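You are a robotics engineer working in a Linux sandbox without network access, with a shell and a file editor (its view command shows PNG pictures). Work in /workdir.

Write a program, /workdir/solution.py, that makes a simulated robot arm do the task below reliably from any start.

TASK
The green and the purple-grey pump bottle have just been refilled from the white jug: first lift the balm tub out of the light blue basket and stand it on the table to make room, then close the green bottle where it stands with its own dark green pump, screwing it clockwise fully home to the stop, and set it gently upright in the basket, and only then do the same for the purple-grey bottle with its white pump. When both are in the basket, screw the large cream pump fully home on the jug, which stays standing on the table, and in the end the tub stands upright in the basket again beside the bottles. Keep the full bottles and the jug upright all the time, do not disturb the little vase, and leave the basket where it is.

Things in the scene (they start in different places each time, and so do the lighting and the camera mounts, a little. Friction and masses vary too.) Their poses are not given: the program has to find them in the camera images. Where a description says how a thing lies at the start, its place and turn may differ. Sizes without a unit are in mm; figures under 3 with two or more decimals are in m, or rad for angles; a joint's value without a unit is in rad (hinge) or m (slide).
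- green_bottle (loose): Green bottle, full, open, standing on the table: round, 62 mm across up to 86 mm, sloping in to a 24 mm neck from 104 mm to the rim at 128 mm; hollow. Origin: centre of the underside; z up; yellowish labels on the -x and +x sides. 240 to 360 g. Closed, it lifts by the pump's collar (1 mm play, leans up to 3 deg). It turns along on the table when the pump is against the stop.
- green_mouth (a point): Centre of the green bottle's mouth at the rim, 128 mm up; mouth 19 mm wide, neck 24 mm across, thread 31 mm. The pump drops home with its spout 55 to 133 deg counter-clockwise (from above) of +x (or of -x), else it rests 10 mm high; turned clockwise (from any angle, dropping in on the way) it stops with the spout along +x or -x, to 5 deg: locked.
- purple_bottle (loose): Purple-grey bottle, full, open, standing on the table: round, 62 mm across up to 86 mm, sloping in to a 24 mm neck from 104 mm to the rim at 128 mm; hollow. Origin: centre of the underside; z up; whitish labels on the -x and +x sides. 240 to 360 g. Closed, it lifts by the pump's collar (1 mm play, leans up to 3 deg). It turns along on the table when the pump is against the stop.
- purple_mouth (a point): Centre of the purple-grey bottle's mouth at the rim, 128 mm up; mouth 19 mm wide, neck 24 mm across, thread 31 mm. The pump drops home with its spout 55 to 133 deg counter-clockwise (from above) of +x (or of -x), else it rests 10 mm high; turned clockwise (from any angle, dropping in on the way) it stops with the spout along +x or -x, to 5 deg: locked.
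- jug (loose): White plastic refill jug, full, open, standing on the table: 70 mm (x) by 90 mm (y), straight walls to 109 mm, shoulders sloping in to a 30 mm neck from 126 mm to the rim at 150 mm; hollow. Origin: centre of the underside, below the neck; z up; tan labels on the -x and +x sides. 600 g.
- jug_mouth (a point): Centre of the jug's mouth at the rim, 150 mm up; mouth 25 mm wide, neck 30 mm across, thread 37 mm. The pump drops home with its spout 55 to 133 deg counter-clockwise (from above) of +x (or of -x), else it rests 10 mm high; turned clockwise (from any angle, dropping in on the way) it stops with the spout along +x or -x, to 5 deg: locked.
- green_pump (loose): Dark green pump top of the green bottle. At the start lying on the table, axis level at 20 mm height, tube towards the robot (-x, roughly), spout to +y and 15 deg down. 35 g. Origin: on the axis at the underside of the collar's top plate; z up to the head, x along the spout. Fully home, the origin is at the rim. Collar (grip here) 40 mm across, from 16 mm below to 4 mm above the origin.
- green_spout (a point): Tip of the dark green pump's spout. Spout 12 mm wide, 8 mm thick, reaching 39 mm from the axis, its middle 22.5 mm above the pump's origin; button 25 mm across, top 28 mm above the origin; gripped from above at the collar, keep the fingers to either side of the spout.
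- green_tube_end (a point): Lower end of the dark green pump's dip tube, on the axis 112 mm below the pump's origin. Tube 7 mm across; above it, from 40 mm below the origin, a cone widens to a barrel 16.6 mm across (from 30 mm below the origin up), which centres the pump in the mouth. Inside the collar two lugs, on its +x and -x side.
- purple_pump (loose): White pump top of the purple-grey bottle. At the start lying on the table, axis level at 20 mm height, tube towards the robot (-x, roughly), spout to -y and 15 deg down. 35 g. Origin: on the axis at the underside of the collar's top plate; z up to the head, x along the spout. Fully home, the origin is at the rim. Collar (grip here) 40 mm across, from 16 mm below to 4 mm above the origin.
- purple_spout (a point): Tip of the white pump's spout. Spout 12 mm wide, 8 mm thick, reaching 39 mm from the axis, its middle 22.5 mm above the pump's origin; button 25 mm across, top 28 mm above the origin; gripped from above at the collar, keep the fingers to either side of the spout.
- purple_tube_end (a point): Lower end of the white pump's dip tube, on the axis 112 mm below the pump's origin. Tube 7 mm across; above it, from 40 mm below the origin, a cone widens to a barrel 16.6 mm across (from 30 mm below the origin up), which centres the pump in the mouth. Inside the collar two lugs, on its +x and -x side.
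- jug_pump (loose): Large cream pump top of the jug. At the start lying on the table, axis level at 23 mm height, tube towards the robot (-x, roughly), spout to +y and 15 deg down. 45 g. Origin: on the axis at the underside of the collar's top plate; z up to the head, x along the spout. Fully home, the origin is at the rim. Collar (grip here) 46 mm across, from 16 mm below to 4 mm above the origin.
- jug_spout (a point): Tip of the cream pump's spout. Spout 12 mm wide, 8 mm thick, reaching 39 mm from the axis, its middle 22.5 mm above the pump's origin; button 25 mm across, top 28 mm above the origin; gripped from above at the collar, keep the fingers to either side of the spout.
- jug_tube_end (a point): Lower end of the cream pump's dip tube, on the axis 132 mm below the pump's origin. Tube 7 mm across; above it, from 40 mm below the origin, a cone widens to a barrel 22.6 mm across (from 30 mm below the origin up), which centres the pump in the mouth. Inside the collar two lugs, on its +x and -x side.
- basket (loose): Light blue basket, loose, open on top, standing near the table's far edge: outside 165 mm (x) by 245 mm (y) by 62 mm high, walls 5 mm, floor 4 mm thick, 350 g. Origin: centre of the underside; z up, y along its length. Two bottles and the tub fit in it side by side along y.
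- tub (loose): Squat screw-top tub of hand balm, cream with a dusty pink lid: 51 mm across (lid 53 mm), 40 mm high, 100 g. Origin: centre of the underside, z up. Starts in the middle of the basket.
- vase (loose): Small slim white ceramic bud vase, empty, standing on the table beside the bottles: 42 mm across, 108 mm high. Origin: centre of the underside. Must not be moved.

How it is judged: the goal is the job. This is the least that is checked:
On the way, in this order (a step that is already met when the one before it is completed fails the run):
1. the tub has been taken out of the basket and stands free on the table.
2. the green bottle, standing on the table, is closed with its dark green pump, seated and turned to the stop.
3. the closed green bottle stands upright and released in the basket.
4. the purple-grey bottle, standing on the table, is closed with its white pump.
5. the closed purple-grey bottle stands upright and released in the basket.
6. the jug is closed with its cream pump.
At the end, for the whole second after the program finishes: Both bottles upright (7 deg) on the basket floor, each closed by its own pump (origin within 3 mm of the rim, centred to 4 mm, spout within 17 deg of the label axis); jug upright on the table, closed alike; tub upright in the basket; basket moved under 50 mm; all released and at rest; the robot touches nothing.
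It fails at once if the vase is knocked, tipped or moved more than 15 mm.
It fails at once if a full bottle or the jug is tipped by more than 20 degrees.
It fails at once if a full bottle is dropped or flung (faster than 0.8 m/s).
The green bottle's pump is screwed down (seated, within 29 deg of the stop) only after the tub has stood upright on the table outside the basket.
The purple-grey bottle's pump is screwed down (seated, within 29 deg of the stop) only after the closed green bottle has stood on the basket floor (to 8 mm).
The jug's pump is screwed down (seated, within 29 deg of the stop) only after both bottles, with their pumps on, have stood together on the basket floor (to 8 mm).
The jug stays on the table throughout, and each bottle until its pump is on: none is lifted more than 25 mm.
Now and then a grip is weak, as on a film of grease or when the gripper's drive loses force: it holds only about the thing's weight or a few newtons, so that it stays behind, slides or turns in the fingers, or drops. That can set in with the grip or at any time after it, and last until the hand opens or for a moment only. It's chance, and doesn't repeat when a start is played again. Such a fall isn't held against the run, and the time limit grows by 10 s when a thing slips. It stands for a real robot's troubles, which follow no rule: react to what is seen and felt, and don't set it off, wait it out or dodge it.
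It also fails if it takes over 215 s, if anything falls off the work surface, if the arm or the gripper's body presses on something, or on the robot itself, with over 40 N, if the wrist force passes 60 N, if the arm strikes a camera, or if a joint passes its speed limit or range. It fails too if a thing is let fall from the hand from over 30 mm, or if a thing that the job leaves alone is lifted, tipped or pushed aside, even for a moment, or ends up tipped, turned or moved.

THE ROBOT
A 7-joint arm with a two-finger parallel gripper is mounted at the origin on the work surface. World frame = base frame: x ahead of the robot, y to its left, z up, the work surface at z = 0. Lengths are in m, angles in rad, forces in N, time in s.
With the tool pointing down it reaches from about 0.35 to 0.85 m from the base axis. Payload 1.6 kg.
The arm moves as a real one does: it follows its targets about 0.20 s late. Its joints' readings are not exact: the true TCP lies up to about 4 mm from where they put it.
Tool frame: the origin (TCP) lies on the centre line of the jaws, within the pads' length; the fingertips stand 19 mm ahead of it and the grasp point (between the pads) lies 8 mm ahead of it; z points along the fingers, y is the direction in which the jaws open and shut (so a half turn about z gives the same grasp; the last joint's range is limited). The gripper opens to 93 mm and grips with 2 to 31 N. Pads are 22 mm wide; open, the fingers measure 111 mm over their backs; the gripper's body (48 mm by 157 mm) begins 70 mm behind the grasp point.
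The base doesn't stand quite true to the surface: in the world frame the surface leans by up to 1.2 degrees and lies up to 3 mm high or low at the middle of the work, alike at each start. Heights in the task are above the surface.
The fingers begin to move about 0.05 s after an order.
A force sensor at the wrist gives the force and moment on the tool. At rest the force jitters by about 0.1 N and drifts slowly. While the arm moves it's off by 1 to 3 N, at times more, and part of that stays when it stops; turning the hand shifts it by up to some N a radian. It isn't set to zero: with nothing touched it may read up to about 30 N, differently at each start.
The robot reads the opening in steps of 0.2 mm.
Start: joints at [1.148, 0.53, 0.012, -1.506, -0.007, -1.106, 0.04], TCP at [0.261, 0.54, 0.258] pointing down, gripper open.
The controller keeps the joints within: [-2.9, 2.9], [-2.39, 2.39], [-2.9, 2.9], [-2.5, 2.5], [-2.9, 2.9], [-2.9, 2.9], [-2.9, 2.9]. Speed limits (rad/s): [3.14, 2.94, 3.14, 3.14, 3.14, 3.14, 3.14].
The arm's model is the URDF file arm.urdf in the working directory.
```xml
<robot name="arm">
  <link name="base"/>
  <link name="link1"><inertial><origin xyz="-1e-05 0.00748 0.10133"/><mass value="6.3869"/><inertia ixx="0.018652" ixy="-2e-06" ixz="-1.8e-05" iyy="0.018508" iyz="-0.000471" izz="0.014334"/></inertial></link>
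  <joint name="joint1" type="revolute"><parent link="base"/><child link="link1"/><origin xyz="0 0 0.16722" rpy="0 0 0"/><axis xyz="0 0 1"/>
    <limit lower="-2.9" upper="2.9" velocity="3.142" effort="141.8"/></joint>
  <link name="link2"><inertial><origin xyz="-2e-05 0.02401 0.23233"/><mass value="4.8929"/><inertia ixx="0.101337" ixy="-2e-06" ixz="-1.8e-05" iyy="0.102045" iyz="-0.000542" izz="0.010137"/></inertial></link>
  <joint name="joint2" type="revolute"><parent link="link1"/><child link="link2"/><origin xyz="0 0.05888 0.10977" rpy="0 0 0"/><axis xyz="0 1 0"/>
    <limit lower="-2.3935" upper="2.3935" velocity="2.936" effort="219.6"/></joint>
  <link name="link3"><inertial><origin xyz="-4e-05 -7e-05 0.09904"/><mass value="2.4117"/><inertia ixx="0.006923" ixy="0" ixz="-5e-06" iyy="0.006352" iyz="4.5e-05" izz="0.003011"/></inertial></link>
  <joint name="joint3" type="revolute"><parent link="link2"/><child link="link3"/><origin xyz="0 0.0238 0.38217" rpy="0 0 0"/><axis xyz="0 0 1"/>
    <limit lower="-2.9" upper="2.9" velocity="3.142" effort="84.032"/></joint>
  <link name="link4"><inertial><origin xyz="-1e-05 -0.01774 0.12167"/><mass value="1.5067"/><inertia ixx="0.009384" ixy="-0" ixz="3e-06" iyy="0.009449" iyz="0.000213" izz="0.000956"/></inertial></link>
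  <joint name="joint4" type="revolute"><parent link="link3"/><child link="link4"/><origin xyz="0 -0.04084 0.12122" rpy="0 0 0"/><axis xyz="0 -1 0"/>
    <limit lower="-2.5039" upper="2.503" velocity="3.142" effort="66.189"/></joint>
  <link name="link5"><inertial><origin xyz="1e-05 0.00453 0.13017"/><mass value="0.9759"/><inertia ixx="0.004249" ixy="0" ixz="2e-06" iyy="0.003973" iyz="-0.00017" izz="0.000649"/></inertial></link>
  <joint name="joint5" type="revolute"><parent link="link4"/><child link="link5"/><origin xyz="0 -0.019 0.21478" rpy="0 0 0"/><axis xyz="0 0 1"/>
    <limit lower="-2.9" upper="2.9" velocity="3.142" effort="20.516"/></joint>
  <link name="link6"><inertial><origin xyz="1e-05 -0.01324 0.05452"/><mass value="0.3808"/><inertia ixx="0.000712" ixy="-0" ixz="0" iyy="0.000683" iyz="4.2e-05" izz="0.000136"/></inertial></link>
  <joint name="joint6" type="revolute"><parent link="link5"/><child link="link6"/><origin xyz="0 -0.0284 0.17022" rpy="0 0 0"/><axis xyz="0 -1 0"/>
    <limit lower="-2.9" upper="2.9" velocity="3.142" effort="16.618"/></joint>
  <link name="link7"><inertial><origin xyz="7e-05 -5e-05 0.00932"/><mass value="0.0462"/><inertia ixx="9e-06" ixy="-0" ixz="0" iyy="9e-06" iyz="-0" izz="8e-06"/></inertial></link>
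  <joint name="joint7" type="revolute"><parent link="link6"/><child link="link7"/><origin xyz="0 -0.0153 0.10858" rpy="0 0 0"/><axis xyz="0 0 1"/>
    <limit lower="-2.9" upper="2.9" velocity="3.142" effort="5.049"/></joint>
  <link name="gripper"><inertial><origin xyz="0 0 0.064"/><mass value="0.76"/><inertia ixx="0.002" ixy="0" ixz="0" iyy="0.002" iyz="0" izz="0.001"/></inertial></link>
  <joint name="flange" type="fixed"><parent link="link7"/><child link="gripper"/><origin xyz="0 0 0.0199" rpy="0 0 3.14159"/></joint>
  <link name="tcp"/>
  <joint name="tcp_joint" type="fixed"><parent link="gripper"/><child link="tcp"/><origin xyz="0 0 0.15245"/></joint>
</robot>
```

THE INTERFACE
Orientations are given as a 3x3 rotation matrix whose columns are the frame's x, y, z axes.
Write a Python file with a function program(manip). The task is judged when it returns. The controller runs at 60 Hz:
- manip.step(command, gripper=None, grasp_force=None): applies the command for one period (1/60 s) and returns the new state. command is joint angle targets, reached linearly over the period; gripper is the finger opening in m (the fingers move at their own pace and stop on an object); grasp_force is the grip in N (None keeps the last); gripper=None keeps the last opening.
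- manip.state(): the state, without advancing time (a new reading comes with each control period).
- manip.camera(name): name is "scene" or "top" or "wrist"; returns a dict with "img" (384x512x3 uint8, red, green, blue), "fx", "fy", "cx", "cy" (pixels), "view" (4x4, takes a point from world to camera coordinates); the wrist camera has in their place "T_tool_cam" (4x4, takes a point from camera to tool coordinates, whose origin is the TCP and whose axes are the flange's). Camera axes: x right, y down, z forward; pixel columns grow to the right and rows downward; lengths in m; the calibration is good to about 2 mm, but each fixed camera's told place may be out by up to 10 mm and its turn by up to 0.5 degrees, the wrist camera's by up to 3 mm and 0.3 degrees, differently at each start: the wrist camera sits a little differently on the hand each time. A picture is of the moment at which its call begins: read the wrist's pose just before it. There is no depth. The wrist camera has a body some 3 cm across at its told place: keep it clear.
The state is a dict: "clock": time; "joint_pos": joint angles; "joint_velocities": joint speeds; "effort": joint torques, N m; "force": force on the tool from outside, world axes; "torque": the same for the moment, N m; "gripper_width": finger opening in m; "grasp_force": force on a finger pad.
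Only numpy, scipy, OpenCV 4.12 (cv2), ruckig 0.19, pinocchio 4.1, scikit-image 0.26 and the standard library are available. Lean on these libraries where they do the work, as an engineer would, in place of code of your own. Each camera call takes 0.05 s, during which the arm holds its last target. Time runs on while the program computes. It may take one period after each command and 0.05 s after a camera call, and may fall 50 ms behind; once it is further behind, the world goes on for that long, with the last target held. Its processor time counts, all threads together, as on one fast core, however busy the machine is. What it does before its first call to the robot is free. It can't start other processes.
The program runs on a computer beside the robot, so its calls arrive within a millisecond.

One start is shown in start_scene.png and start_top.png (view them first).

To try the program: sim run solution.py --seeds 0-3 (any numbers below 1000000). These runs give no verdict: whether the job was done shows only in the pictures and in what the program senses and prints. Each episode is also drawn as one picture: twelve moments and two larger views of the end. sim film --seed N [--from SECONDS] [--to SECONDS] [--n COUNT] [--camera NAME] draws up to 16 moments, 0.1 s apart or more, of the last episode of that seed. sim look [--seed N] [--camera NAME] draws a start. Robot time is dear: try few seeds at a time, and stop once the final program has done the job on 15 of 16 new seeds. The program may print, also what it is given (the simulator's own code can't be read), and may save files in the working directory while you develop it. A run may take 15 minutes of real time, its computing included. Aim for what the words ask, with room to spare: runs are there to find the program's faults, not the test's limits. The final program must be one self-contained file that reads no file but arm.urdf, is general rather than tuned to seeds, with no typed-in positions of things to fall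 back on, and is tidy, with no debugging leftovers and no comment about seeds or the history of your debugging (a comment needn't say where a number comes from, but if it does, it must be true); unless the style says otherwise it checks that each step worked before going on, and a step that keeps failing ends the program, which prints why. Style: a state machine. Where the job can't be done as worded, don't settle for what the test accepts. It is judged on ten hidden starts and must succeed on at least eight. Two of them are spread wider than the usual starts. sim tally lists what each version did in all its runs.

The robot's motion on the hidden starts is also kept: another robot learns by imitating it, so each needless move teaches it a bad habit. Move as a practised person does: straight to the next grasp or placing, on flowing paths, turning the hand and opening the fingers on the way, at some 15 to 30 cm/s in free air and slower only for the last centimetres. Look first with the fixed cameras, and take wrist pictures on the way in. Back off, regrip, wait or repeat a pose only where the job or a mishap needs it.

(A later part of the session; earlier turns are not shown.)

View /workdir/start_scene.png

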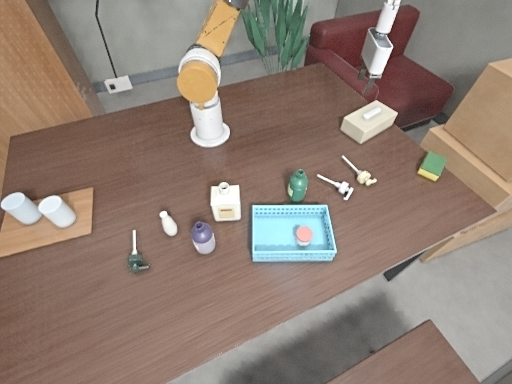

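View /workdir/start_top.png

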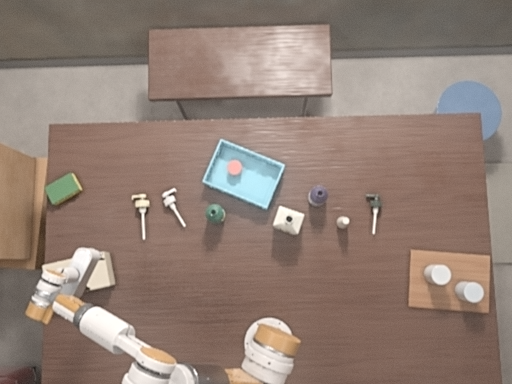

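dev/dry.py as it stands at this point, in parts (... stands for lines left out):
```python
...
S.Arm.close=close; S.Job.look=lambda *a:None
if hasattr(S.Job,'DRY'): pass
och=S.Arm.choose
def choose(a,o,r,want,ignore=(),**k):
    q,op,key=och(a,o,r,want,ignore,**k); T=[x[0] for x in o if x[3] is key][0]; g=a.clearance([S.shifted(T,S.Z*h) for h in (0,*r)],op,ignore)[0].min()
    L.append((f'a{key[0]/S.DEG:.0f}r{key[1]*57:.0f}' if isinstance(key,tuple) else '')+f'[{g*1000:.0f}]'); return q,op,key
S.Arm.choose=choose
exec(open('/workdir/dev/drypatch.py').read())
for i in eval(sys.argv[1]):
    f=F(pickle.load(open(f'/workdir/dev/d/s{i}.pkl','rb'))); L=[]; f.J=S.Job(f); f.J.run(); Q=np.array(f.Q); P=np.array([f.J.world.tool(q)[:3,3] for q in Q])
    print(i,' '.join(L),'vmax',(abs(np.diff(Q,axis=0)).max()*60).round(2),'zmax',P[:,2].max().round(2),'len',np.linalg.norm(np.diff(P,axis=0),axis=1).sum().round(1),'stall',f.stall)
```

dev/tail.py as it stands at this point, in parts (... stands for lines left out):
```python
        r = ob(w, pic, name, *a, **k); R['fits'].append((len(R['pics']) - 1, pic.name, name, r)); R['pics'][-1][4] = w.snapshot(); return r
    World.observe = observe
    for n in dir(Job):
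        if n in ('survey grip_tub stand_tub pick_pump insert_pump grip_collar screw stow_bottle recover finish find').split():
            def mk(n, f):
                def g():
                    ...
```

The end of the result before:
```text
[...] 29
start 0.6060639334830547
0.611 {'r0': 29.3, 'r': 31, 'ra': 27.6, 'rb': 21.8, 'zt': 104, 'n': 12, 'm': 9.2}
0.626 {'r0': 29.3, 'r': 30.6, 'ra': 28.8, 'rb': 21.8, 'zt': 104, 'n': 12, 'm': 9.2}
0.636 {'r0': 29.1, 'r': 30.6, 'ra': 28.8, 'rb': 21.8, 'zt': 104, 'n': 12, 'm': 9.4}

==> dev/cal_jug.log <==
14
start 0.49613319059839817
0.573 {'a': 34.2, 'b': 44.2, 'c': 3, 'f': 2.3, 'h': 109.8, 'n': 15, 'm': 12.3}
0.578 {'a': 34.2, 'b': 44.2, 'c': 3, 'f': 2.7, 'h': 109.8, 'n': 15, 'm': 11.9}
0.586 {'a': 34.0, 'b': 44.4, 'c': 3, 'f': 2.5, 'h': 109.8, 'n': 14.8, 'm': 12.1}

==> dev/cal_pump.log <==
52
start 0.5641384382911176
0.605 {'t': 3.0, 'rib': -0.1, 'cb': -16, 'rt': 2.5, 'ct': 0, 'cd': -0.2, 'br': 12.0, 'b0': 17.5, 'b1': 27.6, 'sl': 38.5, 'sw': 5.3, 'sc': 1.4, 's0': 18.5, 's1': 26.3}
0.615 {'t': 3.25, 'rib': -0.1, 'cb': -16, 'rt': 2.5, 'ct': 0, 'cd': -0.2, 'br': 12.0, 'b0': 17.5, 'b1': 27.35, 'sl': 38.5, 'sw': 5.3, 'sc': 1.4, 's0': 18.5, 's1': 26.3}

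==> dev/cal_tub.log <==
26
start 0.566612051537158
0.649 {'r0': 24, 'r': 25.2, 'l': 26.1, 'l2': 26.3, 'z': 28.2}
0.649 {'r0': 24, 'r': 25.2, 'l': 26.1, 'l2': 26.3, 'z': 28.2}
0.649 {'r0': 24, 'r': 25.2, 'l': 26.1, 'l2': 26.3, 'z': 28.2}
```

```bash
cd /workdir; python3 - <<'E'
s=open('dev/p1.py').read()
old=s[s.index("        Piece(lathe([(3.5, -length)"):s.index("def bottle_shape")]
new='''        Piece(lathe([(3.4, -length), (3.4, -39)], 12), 'white'),
        Piece(lathe([(3.5, -40), (barrel, -30), (barrel, -15)], 12), 'white'),
        Piece(lathe([(collar + 0.2, -16), (collar + 0.2, 2.5), (collar, 4)]), colour),
        Piece(lathe([(7, 3), (7, 18)], 12)),
        Piece(lathe([(12.3, 17.5), (12.3, 26.6), (11.5, 27.4)], 12), colour),
        Piece(np.vstack([box((10, 38.5), (-5.5, 5.5), (19.9, 24.9)),
                         box((10, 37.7), (-4.1, 4.1), (18.5, 26.3))]), colour),
        Piece(box((33, 39), (-3.5, 3.5), (14.5, 21))),
        disc(collar - 0.1, 4)])


'''
s=s.replace(old,new).replace("[(28.5, 0), (31, 3), (31, 86), (27.6, 92), (21, 98), (13, 104)]","[(29, 0), (30.8, 3), (30.8, 86), (28.5, 92), (21.6, 98), (13, 104)]").replace("disc(9.2, 128, 12)","disc(9.3, 128, 12)")
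old=s[s.index("def jug_shape"):s.index("def basket_shape")]
s=s.replace(old,'''def jug_shape():
    walls = [box((-a, a), (-b, b), zs) for a, b, zs in
             ((34.4, 41.5, (3, 109.5)), (31.4, 44.5, (3, 109.5)), (32, 39, (0,)), (29, 42, (0,)))]
    return Shape([Piece(np.vstack(walls + [lathe([(16, 126)], 8)]), 'white'),
                  Piece(lathe([(14.9, 125), (14.9, 150)], 12), 'white'),
                  disc(12.2, 150, 12)])


''')
s=s.replace("[(25.5, 0), (25.5, 29)]","[(24, 0), (25.2, 3), (25.2, 29)]").replace("[(26.5, 29), (26.5, 40)]","[(26.2, 28.5), (26.2, 40)]")
s=s.replace("box((-24, 24), (-78.5, 78.5), (-150, -73))","box((-24, 24), (-78.5, 78.5), (-150, -75))")
s=s.replace('''        S = G @ self.P @ G.T + np.diag(np.repeat(noise, 3) ** 2)
''','''        S = G @ self.P @ G.T + np.diag(np.repeat(noise, 3) ** 2)
        # Distance judged from size is only as good as the shape's size.
        sight = 0.01 * (centre[0] - camera[:3, 3])
        S[:3, :3] += np.outer(sight, sight)
''')
s=s.replace('''    def jacobian(self, q):''','''    def skeleton(self, q):
        pin.forwardKinematics(self.model, self.data, q)
        return np.array([joint.translation for joint in self.data.oMi])

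    def jacobian(self, q):''')
s=s.replace('''        border = pic.project(''','''        joints = self.kin.skeleton(pic.q)
        for link in zip(joints, joints[1:]):
            self.paint(free, pic.project(camera, np.vstack([p + lathe([(60, 0)], 8) for p in link])), 0)
        border = pic.project(''').replace("Known things are masked out.","The arm and known things are masked.")
old=s[s.index("    def rest(self"):s.index("        i, t = self.slot[name].start")]
s=s.replace(old,'''    def rest(self, name, T, shift_sd, yaw_sd, height=0, give=1):
        """Start a pose afresh, tied to the table (loosely, with more `give`): standing or lying."""
        axis, lies = T[:3, 2], abs(T[2, 2]) < 0.5
        if lies:
            spin_sd = 0 if name in ROUND else min(4 * give, 25) * DEG
            turn_sd = np.column_stack([axis * spin_sd, np.cross(Z, axis) * 0.15, Z * yaw_sd])
        else:
            turn_sd = (0.1, 0.1, 0 if name in ROUND else yaw_sd)
        self.put(name, T, (shift_sd, shift_sd, 0.02), turn_sd)
''')
s=s.replace("self.rest(name, T, 0.03, 5 * DEG, height, lies=abs(T[2, 2]) < 0.5)","self.rest(name, T, 0.03, 5 * DEG, height, give)").replace("def locate(self, pics, name, guesses, area):","def locate(self, pics, name, guesses, area, give=1, need=0.55):").replace("if qualities[0] and merit > best[0]:","if (qualities[0] or 0) >= need and merit > best[0]:")
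s=s.replace('''    def read_label(''','''    def best_of(self, pic, name, candidates, shift_sd, turn_sd, need):
        """Restart a pose from the candidate that fits best, if well enough. Returns the quality or 0."""
        before, best = self.snapshot(), (need, None)
        for T in candidates:
            self.put(name, T, shift_sd, turn_sd, name in before[1])
            quality = self.observe(pic, name, need) or 0
            if quality > best[0]:
                best = (quality, self.snapshot())
            self.restore(before)
        if best[1] is None:
            return 0
        self.restore(best[1])
        return best[0]

    def read_label(''')
open('dev/p1.py','w').write(s)

s=open('dev/p2.py').read()
s=s.replace('''class Slip(Mishap):
    pass


''','').replace("Slip('the grip","Mishap('the grip").replace('''class Contact(Mishap):
    pass''','''class Contact(Mishap):
    """The hand or its load met something."""''')
s=s.replace('''    def torque(self, ticks=3):
        return np.mean(list(self.torques)[-ticks:], axis=0)
''','''    def twist(self, ticks=3, ago=0):
        """The moment about the vertical."""
        return np.mean(list(self.twists)[::-1][ago:ago + ticks])
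''').replace("self.torques = deque","self.twists = deque").replace("self.torques.append(np.array(self.state['torque']))","self.twists.append(self.state['torque'][2])")
s=s.replace("def solve(self, T, q, offset, rounds=12, damping=1e-5):","def solve(self, T, q, offset, rounds=12, damping=1e-5, lock=(2,), turn_weight=0.3):").replace("0.3 * pin.log3(T","turn_weight * pin.log3(T").replace("J[3:] *= 0.3\n            J[:, 2] = 0","J[3:] *= turn_weight\n            J[:, lock] = 0")
s=s.replace("q = self.solve(T, q, self.world.joint_offset, 4, 4e-4)","q = self.solve(T, q, self.world.joint_offset, 4, 1e-4, lock=(2, 4, 6), turn_weight=0.06)")
s=s.replace("        return [q for q in both if (q > LOWER).all() and (q < UPPER).all() and abs(q[5]) > least_bend]","        return [q for q in both if (q > LOWER).all() and (q < UPPER).all()\n                and (q[5] < -least_bend or (q[5] > 0.35 and abs(q[4]) < 1.2))]")
s=s.replace("np.minimum.at(least, which[0][near], shape.distance((points[near] - T[:3, 3]) @ T[:3, :3]))","gaps = shape.distance((points[near] - T[:3, 3]) @ T[:3, :3])\n                    np.minimum.at(least, which[0][near], gaps * (0.65 if name == 'vase' else 1))")
s=s.replace('''"""Least distance of the hand and its load from the things, and from the table, at each pose."""''','''"""Least distance of the hand and its load from the things, and from the table, at each pose.

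        Distances from the vase count for less, which keeps paths further from it.
        """''')
old=s[s.index("    def choose("):s.index("        best = (np.inf, None)\n        for cost, q, T")]
s=s.replace(old,'''    @staticmethod
    def travel(qa, qb):
        return np.abs(qb - qa) @ (1, 0.5, 0, 0.3, 0.5, 0.3, 0.3)

    def choose(self, options, rises, want, ignore=(), afterwards=lambda key, q: 0):
        """The best of several goals (tool pose, opening, cost, key), as (joint angles, opening, key).

        Each is tested at the given heights above it, for reach and for `want` of clearance.
        """
        ranked = [(cost + self.travel(self.q, q) + afterwards(key, q), q, T, opening, key)
                  for T, opening, cost, key in options for q in self.postures(T)]
''')
s=s.replace('''            rough = [self.world.tool(out[-1] + s * (into[-1] - out[-1])) for s in np.linspace(0, 1, 14)]
''','').replace('''        best = (np.inf, None, 0)
''','''        rough = [self.world.tool(out[-1] + s * (into[-1] - out[-1])) for s in np.linspace(0, 1, 14)]
        best = (np.inf, None, 0)
''')
old=s[s.index("    def follow("):]
s=s.replace(old,'''    def follow(self, path, goal=None, look=None, marks=(), guard=None, until=None, fingers=None):
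        """Run a path. At each mark (a distance still to go) look, and bend the path to goal().

        `guard` reports a contact, `until` ends the path early, and `fingers` is
        (distance gone, opening to take on then).
        """
        tools = np.array([self.kin.tool(q) for q in path])
        to_go = np.r_[np.cumsum(np.linalg.norm(np.diff(tools[::-1, :3, 3], axis=0), axis=1))[::-1], 0]
        marks = deque(sorted(marks, reverse=True))
        wanted, eased, bend = np.zeros((3, 6))
        drift, at, rate, next_look, problem = np.zeros(7), 0.0, 1.0, 30, None
        trail = deque([0] * LAG_TICKS, maxlen=LAG_TICKS)
        end = len(path) - 1
        while at < end or np.abs(wanted - bend).max() > 0.2 * MM:
            # A large correction slows the path, so that it is made before arriving.
            pending = np.linalg.norm((wanted - bend) * np.repeat([1, 0.1], 3))
            pace = 0 if problem else 1 / (1 + (pending / (3 * MM + 0.05 * to_go[int(at)])) ** 2)
            rate += np.clip(pace - rate, -0.08, 0.05)
            if problem and (rate <= 0 or at == end):
                break
            at = min(at + rate, end)
            eased += 0.22 * (wanted - eased)
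            bend += 0.22 * (eased - bend)
            i = min(int(at), end - 1)
            q = path[i] + (at - i) * (path[i + 1] - path[i])
            if bend.any():
                drift = self.solve(self.kin.tool(q) @ nudged(pose(), bend), q + 0.9 * drift, 0, 1, 2e-4) - q
            self.step(q + drift)
            trail.append(int(at))
            left = to_go[trail[0]]
            self.watch(guard, left)
            if until and until():
                break
            if fingers and to_go[0] - left > fingers[0]:
                self.opening = fingers[1]
            if not problem and self.grip_changed():
                problem = Mishap('the grip changed its width')
            due = bool(marks) and left <= marks[0]
            if look and not problem and at >= next_look and (due or self.grip_dip_over()):
                while marks and left <= marks[0]:
                    marks.popleft()
                next_look = at + LAG_TICKS
                try:
                    look()
                    target = self.kin.tool(self.solve(goal(), path[-1], self.world.joint_offset))
                    wanted = self.correction(tools[-1], target)
                    # The path has waited for the picture: catch up most of it.
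                    at = min(at + 2 * rate, end)
                except Mishap as mishap:
                    problem = mishap
        target = self.kin.tool(self.q)
        for _ in range(30):
            lag = np.abs(self.kin.tool(np.array(self.state['joint_pos'])) - target)[:3]
            if (lag * (0.1, 0.1, 0.1, 1)).max() < 0.8 * MM:
                break
            self.step()
            self.watch(guard, to_go[int(at)])
        if problem:
            raise problem

    @staticmethod
    def correction(planned, target):
        change = inverse(planned) @ target
        twist = np.r_[change[:3, 3], pin.log3(change[:3, :3])]
        if np.linalg.norm(twist[:3]) > 0.04 or np.linalg.norm(twist[3:]) > 14 * DEG:
            raise Mishap('the goal has moved')
        return twist

    def watch(self, guard, to_go):
        """Stop where the arm is on a bump, or when the guard says so."""
        jolt = self.force() - self.force(12, ago=15)
        if np.hypot(*jolt[:2]) > 12 or not -25 < jolt[2] < 14 or (guard and guard(to_go)):
            self.q = np.array(self.state['joint_pos'])
            self.wait(0.1)
            raise Contact('the hand met something')

    def slide(self, legs, guard=None):
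        self.follow(self.smooth(*self.straight(self.q, legs), width=15), guard=guard)

    def pressing(self, limit, within=np.inf):
        """A guard for an upward push over the last `within` of a path."""
        rest = []

        def guard(to_go):
            if to_go > within:
                return False
            if not rest:
                rest.append(self.force(12, ago=2)[2])
            return self.force()[2] - rest[0] > limit
        return guard

    def turn(self, centre, axis, legs, until=None):
        """Turn clockwise about an axis along (angle from the start, speed) legs."""
        T, knots, times, last = self.world.tool(self.q), [self.q], [], 0
        for angle, speed in legs:
            for a in np.linspace(last, angle, 8)[1:]:
                target = pose(centre, rot(axis, -a)) @ shifted(T, -centre)
                knots.append(self.solve(target, knots[-1], self.world.joint_offset))
                times.append(max(abs(angle - last) / 7 / speed, 1e-3))
            last = angle
        self.follow(self.smooth(knots, times, width=15), until=until)
''')
s=s.replace('''        if self.grip_width and self.state['grasp_force'] < 0.6 * self.grip_force:
            self.grip_dipped = True
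''','''        self.grip_forces.append(self.state['grasp_force'])
        if self.grip_width and np.ptp(self.grip_forces) > 0.25 * self.grip_force:
            self.grip_dipped = True
''').replace("        self.forces = deque","        self.grip_forces = deque(maxlen=8)\n        self.forces = deque")
s=s.replace("        self.grip_width, self.grip_dipped = widths[-1], False\n","        self.grip_width, self.grip_dipped = widths[-1], False\n        self.grip_forces.clear()\n")
s=s.replace('''    # ---- kinematics;''','''    def grip_dip_over(self):
        """The grip's force has wavered since the last look, and is steady again."""
        return self.grip_dipped and np.ptp(self.grip_forces) < 1

    # ---- kinematics;''')
s=s.replace("self.opening, self.finger_target, self.grip_width = opening, self.state['gripper_width'], None\n","self.opening, self.finger_target = opening, self.state['gripper_width']\n        self.grip_width, self.grip_dipped = None, False\n")
open('dev/p2.py','w').write(s)
E
cat > dev/p3.py <<'E'


# --------------------------------------------------------------------- job

# Width of each thing where it is gripped, and the height of that place on its axis.
GRIP = {'tub': (52 * MM, 27 * MM), 'green': (62 * MM, 55 * MM), 'purple': (62 * MM, 55 * MM),
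        **{pump: (width, -6 * MM) for pump, width in COLLAR.items()}}
SLOTS = {'green': -72 * MM, 'purple': 4 * MM, 'tub': 78 * MM}
HIGH = 10 * MM
GATE, GATE_MIDDLE = (55 * DEG, 133 * DEG), 94 * DEG
DOWN = rot(X, np.pi)
YAWS = np.arange(0, 360, 12) * DEG
MAX_TRIES = 5


class GiveUp(Exception):
    """The job cannot be finished."""


class Job:
    """Each state is a method that returns the next state; None ends the program."""

    def __init__(self, manip):
        self.world = World()
        self.arm = Arm(manip, self.world)
        self.to_close = ['green', 'purple', 'jug']
        self.subject = None     # the thing being worked on
        self.load = None        # the thing between the fingers
        self.taken_from = None  # its pose when it was gripped
        self.seat = None        # the pump's height over the rim, once it is in the mouth
        self.turned = set()     # vessels whose pump has been turned
        self.locked = set()     # vessels whose pump is at the stop
        self.leave = []         # straight legs on which the hand gets clear of its present place
        self.slot_side = 1
        self.empty_force = 0.0
        self.tries = Counter()

    def run(self):
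        state = self.survey
        try:
            while state:
                try:
                    state = state()
                except Mishap as mishap:
                    print(f"{self.arm.state['clock']:.1f} s: {state.__name__} ({self.subject}): {mishap}")
                    key = (state.__name__, len(self.to_close))
                    self.tries[key] += 1
                    if self.tries[key] >= MAX_TRIES:
                        raise GiveUp(f'{state.__name__} failed {MAX_TRIES} times, last because {mishap}')
                    state = self.recover
        except GiveUp as reason:
            print(f'Giving up: {reason}.')

    # ---- what is where

    @property
    def vessel(self):
        return self.to_close[0] if self.to_close else None

    @property
    def pump(self):
        return f'{self.vessel}_pump'

    def pose_of(self, name):
        return self.world.where(name, self.arm.tool())

    def mouth(self):
        return apply(self.world.T[self.vessel], Z * RIM[self.vessel])

    def slot(self, name):
        return apply(self.world.T['basket'], np.array([0, self.slot_side * SLOTS[name], FLOOR]))

    def in_basket(self, point):
        return (np.abs(apply(inverse(self.world.T['basket']), point)[:2]) < BASKET_INSIDE[2, :2]).all()

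    def to_stop(self, spout):
        """The clockwise turn from a spout direction to the stop, for a pump that is home."""
        return (spout - self.world.label_axis(self.vessel) + 25 * DEG) % np.pi - 25 * DEG

    def to_gate(self, spout):
        """The clockwise turn that brings a pump resting high to where it drops."""
        return (spout - self.world.label_axis(self.vessel) - GATE_MIDDLE - 10 * DEG) % np.pi

    def turn_needed(self, spout, seat):
        return self.to_gate(spout) + GATE_MIDDLE + 10 * DEG if seat else self.to_stop(spout)

    def room(self, spots, but):
        """Free distance round table spots, less what the later grasps need."""
        world, room = self.world, np.full(len(spots), np.inf)
        for name in world.things():
            if name not in world.on_tool and name not in but:
                points = apply(world.T[name], world.shapes[name].skin[::3])
                if name in COLLAR:
                    points = np.vstack([points, apply(world.T[name], Z * np.array([[0.06], [0.11]]))])
                extra = {'vase': 0.03, 'basket': -0.02}.get(name, 0)
                room = np.minimum(room, cdist(spots[:, :2], points[:, :2]).min(1) - extra)
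        return room

    def parking_spot(self, then):
        """A bare place on the table, near the hand and on the way to `then`."""
        spots = np.array([(r * np.cos(a), r * np.sin(a), 0) for r in np.arange(0.42, 0.74, 0.02)
                          for a in np.arange(-44, 45, 2) * DEG])
        crowded = np.maximum(0.085 - self.room(spots, ()), 0)
        near_edge = np.maximum(spots[:, 0] - self.world.T['basket'][0, 3], 0)
        detour = 2 * np.linalg.norm(spots - self.arm.tool()[:3, 3], axis=1) + np.linalg.norm(spots - then, axis=1)
        return spots[(detour + 30 * (crowded + near_edge)).argmin()]

    # ---- looking

    def look(self, *first):
        """Take a wrist picture; check the load, refine the named things, then whatever else is in view."""
        world, pic = self.world, self.arm.picture()
        if self.load:
            self.check_load(pic)
        for name in (*first, *(n for n in world.things() if n not in world.on_tool and n not in first)):
            if name in first:
                world.loosen(name, 0.4 * MM)
            if world.observe(pic, name) and name in world.label_votes and name not in self.turned:
                world.read_label(pic, name)

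    def slipped_poses(self, slides, pivots, spins=()):
        """Poses of the load slid down between the pads, pivoted on them or spun about its axis."""
        T = self.world.T[self.load]
        down = -self.arm.tool()[2, :3] * (1, 0, 1)
        down /= np.linalg.norm(down) + 1e-6
        centre = Z * GRASP_POINT
        return ([pose(centre + down * slide * MM, rot(Y, pivot * DEG)) @ shifted(T, -centre)
                 for slide in slides for pivot in pivots] + [T @ pose(R=rot(Z, spin * DEG)) for spin in spins])

    def refit_load(self, pic, candidates, need):
        spin_sd = 0 if self.load in ROUND else 4 * DEG
        turn_sd = np.column_stack([self.world.T[self.load][:3, 2] * spin_sd, Y * 4 * DEG, X * DEG, Z * DEG])
        return self.world.best_of(pic, self.load, candidates, (2.5 * MM, 0.5 * MM, 2.5 * MM), turn_sd, need)

    def check_load(self, pic):
        world, arm = self.world, self.arm
        world.loosen(self.load, (0.4 * MM, 0.1 * MM, 0.4 * MM), (0.2 * DEG, 0.7 * DEG, 0.2 * DEG))
        fit = world.fit(pic, self.load)
        quality = fit[0] if fit else 0
        doubt, arm.grip_dipped = arm.grip_dipped or quality < 0.74, False
        candidates = self.slipped_poses((3,), (0, -8, 8, -16, 16)) + self.slipped_poses((9,), (0,))
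        if not (doubt and self.refit_load(pic, candidates, max(0.6, quality + 0.06))):
            if not world.observe(pic, self.load, 0.5):
                raise Mishap('the load is not where it was in the hand')
        self.hang_partner()
        if self.vessel in world.on_tool and arm.force(24)[2] > self.empty_force - 1:
            if (world.fit(pic, self.vessel) or [0])[0] < 0.5 and self.pose_of(self.vessel)[2, 3] > 0.02:
                raise Mishap('the bottle did not come along with its pump')

    def hang_partner(self):
        """A closed bottle and its pump move as one."""
        world = self.world
        if self.vessel in self.locked and self.load in (self.vessel, self.pump):
            other, sign = (self.vessel, -1) if self.load == self.pump else (self.pump, 1)
            T = world.T[self.load] @ pose(sign * Z * RIM[self.vessel])
            world.put(other, T, 1 * MM, 1.5 * DEG, on_tool=True)

    # ---- moving and gripping

    def move(self, q, opening, goal, arrive, watch, marks, guard=None):
        """Leave the last place, cross over and arrive along straight legs, looking at `watch`."""
        arm = self.arm
        path = arm.plan(q, max(opening, arm.state['gripper_width']), self.leave, arrive)
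        clear = np.linalg.norm(self.leave[-1][0]) if self.leave else 0
        arm.follow(path, goal, lambda: self.look(*watch), marks, guard,
                   fingers=None if self.load else (clear, opening))

    def take(self, name, force):
        """Close on a thing; the fingers centre it, and from now on it moves with the tool."""
        arm, world = self.arm, self.world
        self.empty_force = arm.force(8)[2]
        arm.close(GRIP[name][0], force)
        self.load, self.taken_from = name, world.T[name]
        T = inverse(arm.tool()) @ world.T[name]
        T[1, 3] -= apply(T, Z * GRIP[name][1])[1]
        world.put(name, T, (1 * MM, 0.5 * MM, 1 * MM), 1.5 * DEG, on_tool=True)
        self.hang_partner()

    def release(self, opening):
        """Open the fingers and leave the load where it is."""
        world, tool = self.world, self.arm.tool()
        for name in world.things():
            if name in world.on_tool and name not in HAND:
                world.put(name, tool @ world.T[name], 1.5 * MM, 2 * DEG)
        self.load = None
        self.arm.open(opening)
        self.leave = [(-tool[:3, 2] * 0.05, 0.18)]

    def set_down(self, name, point, rise, watch=(), awkward=lambda R: 0):
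        """Carry a thing upright to point(), lower it until it is felt to stand, and let go."""
        arm, world = self.arm, self.world
        opening = arm.grip_width + 14 * MM

        def standing(yaw, height):
            return pose(point() + Z * height, world.level_frame(yaw)) @ inverse(world.T[name])
        options = [(standing(yaw, 8 * MM), opening, awkward(rot(Z, yaw)), yaw) for yaw in YAWS]
        q, _, yaw = arm.choose(options, (0.03, 0.06, rise), 9 * MM)
        depth = 5 * MM
        arrive = [(Z * (depth + 3.5 * MM), 0.008), (Z * (depth + 15 * MM), 0.045), (Z * (depth + rise), 0.2)]
        try:
            self.move(arm.solve(standing(yaw, -depth), q, world.joint_offset), arm.grip_width,
                      lambda: standing(yaw, -depth), arrive, watch, (1, 0.2, 0.11, 0.055), arm.pressing(2.2, 0.02))
        except Contact:
            if self.pose_of(name)[2, 3] > point()[2] + 9 * MM:
                raise
        else:
            print(f'The {name} was not felt to touch down.')
        if arm.grip_changed():
            raise Mishap('the grip changed its width')
        self.release(opening)
        world.rest(name, world.T[name], 1.5 * MM, 0, FLOOR * self.in_basket(point()))

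    # ---- states

    def survey(self):
        arm, world = self.arm, self.world
        world.set_opening(arm.state['gripper_width'])
        missing = world.survey({n: arm.manip.camera(n) for n in World.CAMERAS}, arm.q)
        if missing:
            raise GiveUp(f'the {missing} was not found')
        arm.step()
        # The bottles are carried higher, where the reach is shorter: they get the nearer end.
        basket = world.T['basket']
        self.slot_side = np.sign(basket[:3, 1] @ (1.5 * basket[:3, 3] - 0.5 * world.T['green'][:3, 3])) or 1
        return self.grip_tub

    def grip_tub(self):
        self.subject = 'tub'
        arm, world = self.arm, self.world

        def grasp(yaw):
            return grip_pose(apply(world.T['tub'], Z * GRIP['tub'][1]), world.level_frame(yaw) @ DOWN)
        options = [(grasp(yaw), GRIP['tub'][0] + 20 * MM, 0, yaw) for yaw in YAWS]
        q, opening, yaw = arm.choose(options, (0.03, 0.06), 14 * MM, ignore=('tub',))
        watch = ('basket', 'tub') if self.to_close else ('tub',)
        self.move(q, opening, lambda: grasp(yaw), [(Z * 12 * MM, 0.07), (Z * 0.06, 0.18)], watch,
                  (0.42, 0.28, 0.16, 0.07), arm.pressing(7, 0.04))
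        self.take('tub', 16)
        self.leave = [(Z * 15 * MM, 0.1), (Z * 0.06, 0.22)]
        return self.stand_tub

    def stand_tub(self):
        if self.to_close:
            spot = self.parking_spot(self.world.T[self.pump][:3, 3])
            self.set_down('tub', lambda: spot + Z * self.world.ground(spot), 0.05)
            return self.pick_pump
        self.set_down('tub', lambda: self.slot('tub'), 0.085, ('basket',))
        return self.finish

    def grip_lying(self, name, force):
        """Grip a lying thing with the hand slanted towards its top, ready to stand it up."""
        arm, world = self.arm, self.world
        width, place = GRIP[name]

        def grasp(slant, roll, flip):
            T = world.T[name]
            axis = T[:3, 2]
            side = np.cross(world.up(), axis)
            side /= np.linalg.norm(side)
            frame = np.column_stack([axis, side, np.cross(axis, side)])
            point = apply(T, Z * min(place, world.shapes[name].centre[2] if name == 'tub' else place))
            point = point + frame[:, 2] * (0.5 * MM + 20 * MM * abs(roll))
            return grip_pose(point, frame @ rot(X, roll) @ rot(Y, slant) @ DOWN @ rot(Z, flip))
        options = []
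        slants = np.array([48, 42, 36, 30, 24, 18, 10, 0] if name in COLLAR else [55, 45, 38]) * DEG
        for key in product(slants, (0, 0.15, -0.15), (0, np.pi)):
            cost = 2.5 * abs(key[0] - 42 * DEG) + 8 * abs(key[1]) + key[2]
            options += [(grasp(*key), width + 18 * MM, cost, key), (grasp(*key), width + 11 * MM, cost + 0.8, key)]
        # With the spout sideways the fingers pass it; otherwise it has to be kept clear of.
        ignore = (name,) if abs(world.T[name][2, 0] + 0.25) < 0.25 or name in ROUND else ()
        q, opening, key = arm.choose(options, (0.025, 0.05, 0.08), 8 * MM, ignore)
        self.move(q, opening, lambda: grasp(*key), [(Z * 10 * MM, 0.05), (Z * 35 * MM, 0.1), (Z * 0.08, 0.18)],
                  (name,), (0.3, 0.17, 0.095, 0.05), arm.pressing(6, 0.06))
        self.take(name, force)
        self.leave = [(Z * 15 * MM, 0.1), (Z * 0.08, 0.24)]

    def pick_pump(self):
        self.subject, self.seat = self.pump, None
        self.grip_lying(self.pump, 20)
        return self.insert_pump

    def collar_grasp(self, T, flip):
        """From above, with the fingers to either side of the spout."""
        frame = self.world.level_frame(heading(T[:3, 0]) + flip)
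        return grip_pose(apply(T, Z * GRIP[self.pump][1]), frame @ DOWN)

    @staticmethod
    def cramped(q, turn):
        """Cost of the last joint running out before the turn is done."""
        short = q[6] + turn + 20 * DEG - UPPER[6]
        return 2 + short if short > 0 else 0

    def insert_pump(self):
        arm, world, pump, tube = self.arm, self.world, self.pump, TUBE[self.pump]

        def seated(spout, height=2 * MM):
            return pose(self.mouth() + Z * height, world.level_frame(spout))

        def tool_for(spout):
            return seated(spout) @ inverse(world.T[pump])

        def off_gate(spout):
            return abs(wrap(spout - world.label_axis(self.vessel) - GATE_MIDDLE, np.pi)) / DEG

        def screwing(spout, q):
            turn = self.turn_needed(spout, off_gate(spout) > 39)
            return 0.3 * turn + min((arm.travel(q, then) + self.cramped(then, turn) for flip in (0, np.pi)
                                     for then in arm.postures(self.collar_grasp(seated(spout), flip))), default=9)
        # Well inside the gate is best, and its edges are worst.
        options = [(tool_for(spout), arm.grip_width + 16 * MM,
                    np.interp(off_gate(spout), (14, 25, 32, 48, 56), (0, 0.4, 4, 4, 1.2)), spout)
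                   for spout in np.arange(0, 360, 8) * DEG]
        q, opening, spout = arm.choose(options, (0.03, 0.06, tube + 0.04), 12 * MM, (self.vessel,), screwing)
        creep = 0.008 if off_gate(spout) > 39 else 0.025
        heights = ((12 * MM, creep), (40 * MM, 0.075), (tube - 10 * MM, 0.16), (tube + 14 * MM, 0.05), (tube + 0.04, 0.1))
        marks = (2, *(tube + d for d in (0.26, 0.15, 0.08, 0.042, 0.02)))
        self.seat = 0
        try:
            self.move(q, arm.grip_width, lambda: tool_for(spout), [(world.up() * h, v) for h, v in heights],
                      (self.vessel,), marks, arm.pressing(4, tube + 10 * MM))
        except Mishap as mishap:
            height = self.pose_of(pump)[2, 3] - self.mouth()[2]
            self.seat = None
            if not isinstance(mishap, Contact) or height > HIGH + 6 * MM:
                raise
            self.seat = HIGH if height > HIGH / 2 else 0
        self.release(opening)
        world.put(pump, seated(heading(world.T[pump][:3, 0]), self.seat), 1.5 * MM, (DEG, DEG, 4 * DEG))
        world.loosen(self.vessel, (1 * MM, 1 * MM, 0))
        return self.grip_collar

    def grip_collar(self):
        arm, world, pump = self.arm, self.world, self.pump
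        locked = self.vessel in self.locked
        turn = 0 if locked else self.turn_needed(heading(world.T[pump][:3, 0]), self.seat)
        options = [(self.collar_grasp(world.T[pump], flip), COLLAR[pump] + 18 * MM, 0, flip) for flip in (0, np.pi)]
        q, opening, flip = arm.choose(options, (0.025, 0.05), 8 * MM, (pump, self.vessel),
                                      lambda key, q: self.cramped(q, turn))
        self.move(q, opening, lambda: self.collar_grasp(world.T[pump], flip), [(Z * 12 * MM, 0.06), (Z * 0.05, 0.12)],
                  (pump, self.vessel), (0.09, 0.055, 0.03), arm.pressing(6, 0.04))
        self.take(pump, 28)
        if locked:
            return self.stow_bottle
        return self.drop_pump_home if self.seat else self.screw

    def turn_pump(self, legs, until=None):
        self.turned.add(self.vessel)
        limit = UPPER[6] - self.arm.q[6]
        self.arm.turn(self.pose_of(self.pump)[:3, 3], self.world.up(),
                      [(np.clip(angle, 0, limit), speed) for angle, speed in legs], until)

    def drop_pump_home(self):
        """Turn a pump that rests high until its lugs pass the thread, and lower it."""
        arm = self.arm
        for turn in (self.to_gate(heading(self.pose_of(self.pump)[:3, 0])), 60 * DEG, 60 * DEG):
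            if arm.q[6] + turn > UPPER[6]:
                break
            self.turn_pump([(turn, 1.5)])
            start = arm.tool()[2, 3]
            try:
                arm.slide([(-Z * (HIGH - 2 * MM), 0.02), (-Z * (HIGH + 2 * MM), 0.006)], arm.pressing(4))
            except Contact:
                pass
            if start - arm.tool()[2, 3] > 0.6 * HIGH:
                self.seat = 0
                return self.screw
        raise Mishap('the pump did not drop home')

    def screw(self):
        """Turn clockwise until the stop shows as a step in the wrist's moment."""
        arm, world, vessel, pump = self.arm, self.world, self.vessel, self.pump
        start, angle = arm.q[6], self.to_stop(heading(self.pose_of(pump)[:3, 0]))
        felt = []

        def at_stop():
            turned = arm.state['joint_pos'][6] - start
            if turned > max(angle - 22 * DEG, 8 * DEG) and arm.twist(4) - arm.twist(10, ago=10) > 0.03:
                felt.append(turned)
            return bool(felt)
        past = 15 * DEG if vessel == 'jug' else 30 * DEG
        self.turn_pump([(angle - 20 * DEG, 1.6), (angle + past, 0.55)], at_stop)
        print('screw', vessel, 'angle', angle / DEG, 'felt', np.array(felt) / DEG, arm.state['clock'])
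        planned = heading(self.pose_of(pump)[:3, 0])
        pic = arm.picture()
        world.loosen(pump, 0.5 * MM, (0, 0, 2 * DEG))
        if not world.observe(pic, pump, 0.7) and not self.refit_load(pic, self.slipped_poses((0,), (0,), range(-60, 61, 10)), 0.55):
            raise Mishap('the pump is not where it was in the hand')
        spout = heading(self.pose_of(pump)[:3, 0])
        reached = arm.state['joint_pos'][6] - start - abs(wrap(spout - planned))
        if reached < angle + (-22 * DEG if felt else past - 7 * DEG):
            raise Mishap('the pump stopped short of the stop')
        self.locked.add(vessel)
        if vessel != 'jug':
            world.T[pump] = shifted(world.T[pump], (self.mouth() - self.pose_of(pump)[:3, 3])[2] * arm.tool()[2, :3])
            self.hang_partner()
            return self.stow_bottle
        self.release(COLLAR[pump] + 18 * MM)
        world.rest(vessel, pose(world.T[vessel][:3, 3], world.level_frame(spout)), 2 * MM, 4 * DEG)
        self.to_close.pop(0)
        return self.grip_tub

    def stow_bottle(self):
        self.subject = bottle = self.vessel
        free_end = self.slot_side * self.world.T['basket'][:3, 1]
        self.leave = [(Z * 10 * MM, 0.07), (Z * 0.04, 0.18)]
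        # The spout must not hang over the place of the next thing.
        self.set_down(bottle, lambda: self.slot(bottle), 0.085, ('basket',), lambda R: 2.0 * (R[:, 0] @ free_end > 0.6))
        self.to_close.pop(0)
        return self.pick_pump

    def finish(self):
        self.arm.slide([(Z * 0.15, 0.22)])
        print(f"Done after {self.arm.state['clock']:.1f} s.")

    # ---- states after a mishap

    def recover(self):
        """See what the hand still holds, and take up the job from there."""
        arm, world = self.arm, self.world
        self.leave = [(Z * 0.04, 0.12)]
        if not self.load:
            return self.find
        arm.wait(0.15)
        width = arm.state['gripper_width']
        arm.grip_width = width
        if self.load == self.pump and self.seat is not None and self.vessel not in self.locked:
            self.release(COLLAR[self.load] + 22 * MM)
            return self.find
        if width > 4 * MM:
            upright = self.pose_of(self.load)[2, 2] > 0.9 and arm.tool()[2, 2] < -0.9
            candidates = self.slipped_poses((0, 7, 14, 21, 28, 35),
                                            (0, -10, 10) if upright else (0, -12, 12, -25, 25, -40, 40, -60, 60))
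            if self.refit_load(arm.picture(), candidates, 0.6):
                return self.go_on_with_load()
            try:
                arm.slide([(-Z * (arm.tool()[2, 3] - world.ground(arm.tool()[:3, 3]) - 0.03), 0.04)], arm.pressing(2.5))
            except Mishap:
                pass
        self.release(70 * MM)
        return self.find

    def go_on_with_load(self):
        arm, world = self.arm, self.world
        self.hang_partner()
        if self.load == self.pump and self.vessel not in self.locked:
            T = self.pose_of(self.pump)
            tip = apply(T, -Z * TUBE[self.pump]) - self.mouth()
            if T[2, 2] > 0.8 and np.hypot(*tip[:2]) < 0.04 and tip[2] < 0.02:
                self.leave = [(T[:3, 2] * (0.03 - tip[2]), 0.12)]
            return self.insert_pump
        base = self.pose_of(self.subject)[:3, 3]
        if np.linalg.norm((base - self.taken_from[:3, 3])[:2]) < 0.02 and self.taken_from[2, 2] > 0.9:
            # Still over its old place: stand it there again for a fresh grip.
            height = base[2] - world.ground(base) - FLOOR * self.in_basket(base)
            try:
                arm.slide([(-Z * max(height - 4 * MM, 0), 0.06), (-Z * max(height + 1 * MM, 0), 0.008)], arm.pressing(2.2))
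            except Contact:
                pass
            self.release(GRIP[self.load][0] + 20 * MM)
            return self.find
        if arm.tool()[2, 2] > -0.9 or self.pose_of(self.subject)[2, 2] < 0.9:
            return self.stand_up
        return self.stand_tub if self.subject == 'tub' else self.stow_bottle

    def find(self):
        """Find the subject again: near where it was with the wrist camera, else with the fixed ones."""
        arm, world, name = self.arm, self.world, self.subject
        if arm.tool()[2, 3] < 0.25:
            arm.slide([(-arm.tool()[:3, 2] * 0.03, 0.1), (-arm.tool()[:3, 2] * 0.03 + Z * 0.03, 0.15)])
        self.leave = []
        last = world.T[name][:3, 3]
        if name == self.vessel:
            world.T.pop(self.pump, None)
        if not self.find_nearby(name):
            for side in (1, -1):
                self.step_aside(last, side)
                if self.find_anywhere(name):
                    break
            else:
                raise GiveUp(f'the {name} was lost and is not to be seen')
        if name == self.vessel:
            self.find_spout(0)
        return self.take_up(name)

    def find_spout(self, *seats):
        """Find which way the pump in the vessel's mouth points, and how high it sits."""
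        world, T = self.world, self.world.T[self.vessel]
        candidates = [T @ pose(Z * (RIM[self.vessel] + seat), rot(Z, yaw)) for seat in seats for yaw in YAWS]
        before = world.T.get(self.pump, candidates[0])
        world.put(self.pump, before, 3 * MM, 5 * DEG)
        turn_sd = T[:3, :3] * (DEG, DEG, 6 * DEG)
        for camera in ('wrist', 'scene'):
            if world.best_of(self.arm.picture(camera), self.pump, candidates, 1.5 * MM, turn_sd, 0.68):
                return True
        return False

    def find_nearby(self, name):
        world, T = self.world, self.world.T[name]
        if name in COLLAR and np.linalg.norm((T[:3, 3] - self.mouth())[:2]) < 0.03 and T[2, 2] > 0.8:
            world.loosen(self.vessel, (3 * MM, 3 * MM, 0))
            self.look(self.vessel)
            if self.find_spout(0, HIGH):
                self.seat = HIGH if world.T[name][2, 3] - self.mouth()[2] > HIGH / 2 else 0
                return True
        self.seat = None if name in COLLAR else self.seat
        if name in COLLAR:
            candidates = [S for S in (T, self.taken_from) if S is not None and S[2, 3] < 0.04 and abs(S[2, 2]) < 0.5]
        else:
            spots = [T[:3, 3]] + ([] if self.taken_from is None else [self.taken_from[:3, 3]])
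            candidates = [pose((p[0], p[1], world.ground(p) + FLOOR * self.in_basket(p)), world.level_frame())
                          for p in spots]
        turn_sd = 6 * DEG if name in COLLAR else (0.3 * DEG, 0.3 * DEG, 0)
        return world.best_of(self.arm.picture(), name, candidates, (10 * MM, 10 * MM, 1 * MM), turn_sd, 0.72)

    def step_aside(self, point, side):
        """Swing the arm out of the top camera's view of a point."""
        arm = self.arm
        bearing = heading(point)
        bearing += side * (np.sign(bearing) if abs(bearing) < 25 * DEG else -np.sign(bearing)) * 45 * DEG
        bearing = np.clip(bearing, -75 * DEG, 75 * DEG)
        T = pose((0.47 * np.cos(bearing), 0.47 * np.sin(bearing), 0.27), rot(Z, bearing) @ DOWN)
        q, opening, _ = arm.choose([(T, arm.opening, 0, None)], (0,), 10 * MM)
        self.world.T.pop(self.subject, None)
        arm.follow(arm.plan(q, opening, [(Z * max(0.2 - arm.tool()[2, 3], 0), 0.2)], []))

    def find_anywhere(self, name):
        world = self.world
        pics = [self.arm.picture(camera) for camera in ('top', 'scene')]
        spins = (-105 * DEG, 105 * DEG, 0) if name in COLLAR else (0,)
        fallen = ([lying(yaw, spin) for yaw in YAWS for spin in spins], GRIP[name][0] / 2)
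        if name not in COLLAR and world.locate(pics, name, [(upright(name), 0)], WORK_AREA, 5, 0.7):
            T = world.T[name]
            if (world.fit(pics[1], name) or [1])[0] > 0.55:
                world.rest(name, T, 3 * MM, 0, FLOOR * self.in_basket(T[:3, 3]))
                return True
        return world.locate(pics, name, [fallen], WORK_AREA, 15, 0.65)

    def take_up(self, name):
        """The state that goes on from where the subject has been found."""
        T = self.world.T[name]
        if name in COLLAR:
            return self.pick_pump if self.seat is None else self.grip_collar
        if T[2, 2] < 0.5:
            return self.pick_fallen
        placed = np.linalg.norm((T[:3, 3] - self.slot(name))[:2]) < 7 * MM
        if name != 'tub':
            if not placed:
                return self.grip_collar
            self.to_close.pop(0)
            return self.pick_pump
        if not self.to_close:
            return self.finish if self.in_basket(T[:3, 3]) else self.grip_tub
        parked = not self.in_basket(T[:3, 3]) and self.room(T[None, :3, 3], ('tub',))[0] > 0.06
        return self.pick_pump if parked else self.grip_tub

    def pick_fallen(self):
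        self.grip_lying(self.subject, 28)
        return self.stand_up

    def stand_up(self):
        """Stand a fallen or tilted thing on the table, to be gripped from above again."""
        name = self.subject
        spot = self.parking_spot(self.world.T['basket'][:3, 3])
        self.set_down(name, lambda: spot + Z * self.world.ground(spot), 0.05)
        return self.find


def program(manip):
    Job(manip).run()
E
sed -i 's/^from collections import Counter, deque/from collections import Counter, deque\nfrom itertools import product/' dev/p1.py
sed -i "s/recover finish find'/recover finish find drop_pump_home pick_fallen stand_up'/" dev/tail.py
cat > dev/drypatch.py <<'E'
S.print=lambda *a:(print(*a) if a[0]!='screw' and 'felt to' not in a[0] and 'Done' not in a[0] else None)
S.Arm.picture=lambda *a:None
S.World.observe0=S.World.observe; S.World.observe=lambda w,p,*a:1 if p is None else w.observe0(p,*a)
def choose(a,o,r,want,ignore=(),*k):
    q,op,key=och(a,o,r,want,ignore,*k); T=[x[0] for x in o if x[3] is key][0]; g=a.clearance([S.shifted(T,S.Z*h) for h in (0,*r)],op,ignore)[0].min()
    J=a.manip.J; ins=len(o)==45
    L.append((f'a{key[0]/S.DEG:.0f}r{key[1]*57:.0f}{"F" if key[2] else ""}' if isinstance(key,tuple) else f'g{(key-J.world.label_axis(J.vessel))%np.pi/S.DEG:.0f}({q[4]:.1f},{q[5]:.1f},{q[6]:.1f})' if ins else '')+(f'[{g*1000:.0f}]' if g<.012 and not 7.9e-3<g<8.6e-3 else '')); return q,op,key
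S.Arm.choose=choose
oi=S.Job.insert_pump
def insert_pump(J):
    r=oi(J); J.seat=S.HIGH*(abs(S.wrap(S.heading(J.world.T[J.pump][:3,0])-J.world.label_axis(J.vessel)-S.GATE_MIDDLE,np.pi))>39*S.DEG); return r
S.Job.insert_pump=insert_pump
E
sed -i "s/print(i,' '.join(L)/print(i,round(f.t),' '.join(x for x in L if x)/" dev/dry.py
sh dev/build.sh; OMP_NUM_THREADS=1 python3 dev/dry.py 'range(24)'
```

```text
0 59 a42r0 g108(0.4,-1.6,-2.8) a42r0 g80(-0.8,-1.1,2.7) a30r9[3] g72(0.5,-1.8,-2.7) vmax 2.4 zmax 0.31 len 6.2 stall [0.58, 0.07, 0.07]
38.4 s: screw (purple_pump): the pump stopped short of the stop
45.1 s: screw (purple_pump): the pump stopped short of the stop
51.9 s: screw (purple_pump): the pump stopped short of the stop
58.6 s: screw (purple_pump): the pump stopped short of the stop
65.3 s: screw (purple_pump): the pump stopped short of the stop
Giving up: screw failed 5 times, last because the pump stopped short of the stop.
1 65 a36r0[9] g84(0.5,-1.5,-2.8) a42r0 g28(0.4,-1.5,-2.8) vmax 2.4 zmax 0.27 len 4.0 stall [0.5]
2 64 a42r0 g160(-0.5,-1.4,2.8) a30r0[7] g70(0.5,-1.9,-2.7) a42r0 g87(0.4,-1.6,-2.7) vmax 2.4 zmax 0.32 len 6.4 stall [0.52, 0.07]
37.3 s: screw (purple_pump): the pump stopped short of the stop
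43.8 s: screw (purple_pump): the pump stopped short of the stop
50.3 s: screw (purple_pump): the pump stopped short of the stop
56.8 s: screw (purple_pump): the pump stopped short of the stop
63.3 s: screw (purple_pump): the pump stopped short of the stop
Giving up: screw failed 5 times, last because the pump stopped short of the stop.
3 63 a42r0 g80(0.3,0.7,-0.1) a42r0 g32(0.5,-1.5,-2.7) vmax 2.4 zmax 0.27 len 4.0 stall [0.5]
4 63 a30r0 g80(0.7,-1.6,-2.6) a42r0 g84(0.4,0.6,-0.2) a42r0 g14(0.9,-1.1,-2.5) vmax 2.4 zmax 0.31 len 6.5 stall [0.51, 0.09]
5 66 a30r0[7] g152(1.0,-1.3,-2.6) a42r0 g94(-0.5,-1.3,2.8) a42r0 g171(0.9,-1.2,-2.4) vmax 2.4 zmax 0.32 len 6.4 stall [0.48]
6 63 a42r0 g112(-0.5,-1.3,2.8) a36r0 g110(-0.4,-1.8,2.8) a42r0 g113(1.4,-0.8,-2.6) vmax 2.4 zmax 0.32 len 6.7 stall [0.48, 0.08, 0.11]
40.0 s: screw (purple_pump): the pump stopped short of the stop
7 69 a42r0 g86(-0.3,-1.8,2.8) a0r0[9] g24(0.9,-1.9,-2.7) a42r0 g76(0.9,-1.2,-2.5) vmax 2.4 zmax 0.32 len 6.5 stall [0.5, 0.07, 0.07]
8 62 a42r0 g0(0.9,-1.1,-2.6) a42r0 g106(0.5,-1.4,-2.7) a42r0 g82(-0.7,-1.2,2.6) [8] vmax 2.4 zmax 0.31 len 6.4 stall [0.55, 0.07]
9 62 a42r0 g84(-0.5,-1.4,2.8) a42r0 g106(0.4,-1.5,-2.7) a42r0 g118(-0.4,-1.4,2.8) vmax 2.4 zmax 0.32 len 7.0 stall [0.49, 0.09, 0.07]
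40.2 s: screw (purple_pump): the pump stopped short of the stop
10 73 a42r0 g96(0.2,0.6,-0.1) a42r0 g32(0.5,-1.4,-2.7) a42r0 g75(-0.9,-1.0,2.8) vmax 2.4 zmax 0.31 len 7.4 stall [0.6, 0.07, 0.09, 0.07, 0.09]
39.0 s: screw (purple_pump): the pump stopped short of the stop
11 73 a36r0 g76(-0.6,-1.4,2.8) a42r0 g32(0.5,-1.4,-2.8) a42r0 g107(0.4,-1.5,-2.7) [8] vmax 2.4 zmax 0.31 len 7.0 stall [0.51, 0.09, 0.09]
12 61 a42r0 g72(0.4,0.7,-0.1) a24r0 g86(0.6,-1.7,-2.8) a42r0 g178(0.9,-1.1,-2.5) vmax 2.4 zmax 0.31 len 6.1 stall [0.55]
13 58 a42r0 g102(0.6,0.6,-0.2) a42r0 g82(0.5,-1.7,-2.6) a42r0 g80(-0.7,-1.1,2.8) vmax 2.4 zmax 0.31 len 6.5 stall [0.53]
14 61 a10r0 g82(-0.6,-1.9,2.8) a42r0 g110(0.4,-1.6,-2.8) a42r0 g82(-0.4,-1.4,2.8) [8] vmax 2.4 zmax 0.31 len 7.2 stall [0.63, 0.09]
15 64 a42r0 g88(-0.3,-1.7,2.8) a30r0[7] g104(0.5,-1.7,-2.8) a42r0 g169(0.9,-1.1,-2.5) vmax 2.4 zmax 0.32 len 6.3 stall [0.6, 0.1, 0.08]
16 59 a42r0 g80(-0.6,-1.3,2.7) a42r0[6] g104(0.6,-1.3,-2.7) a42r0 g78(-0.4,-1.5,2.8) vmax 2.4 zmax 0.32 len 6.3 stall [0.51, 0.1, 0.07]
38.6 s: screw (purple_pump): the pump stopped short of the stop
17 69 a42r0 g108(1.3,-0.8,-2.4) a42r0 g156(-0.5,-1.3,2.8) a42r0 g108(0.4,-1.6,-2.8) vmax 2.4 zmax 0.32 len 7.4 stall [0.55, 0.08]
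18 58 a42r0 g88(1.0,-1.1,-2.5) a36r0 g70(0.1,0.9,-0.0) a42r0 g96(0.4,-1.5,-2.8) vmax 2.4 zmax 0.32 len 6.4 stall [0.5, 0.07, 0.08]
19 60 a42r0 g92(0.4,-1.7,-2.7) a42r0 g76(-0.5,-1.3,2.8) a42r0 g107(0.4,-1.5,-2.7) vmax 2.4 zmax 0.32 len 6.7 stall [0.57, 0.08]
20 65 a42r0 g10(0.9,-1.1,-2.6) a42r0 g88(-0.7,-1.1,2.8) a42r0 g91(-0.3,0.6,0.1) vmax 2.4 zmax 0.32 len 6.9 stall [0.59, 0.1, 0.07]
21 65 a42r0 g158(0.9,-1.1,-2.6) a42r0 g84(0.5,-1.4,-2.8) a42r0 g108(0.4,-1.5,-2.8) vmax 2.4 zmax 0.32 len 7.1 stall [0.63, 0.1]
40.5 s: screw (purple_pump): the pump stopped short of the stop
22 70 a42r0 g162(0.9,-1.1,-2.6) a42r0 g164(-0.5,-1.3,2.8) a42r0 g117(1.4,-0.8,-2.7) vmax 2.4 zmax 0.31 len 6.5 stall [0.55, 0.07]
23 64 a42r0 g106(0.4,-1.6,-2.7) a36r0[9] g112(-0.5,-1.5,2.8) a42r0 g150(-0.5,-1.4,2.8) vmax 2.4 zmax 0.32 len 6.3 stall [0.54]
```

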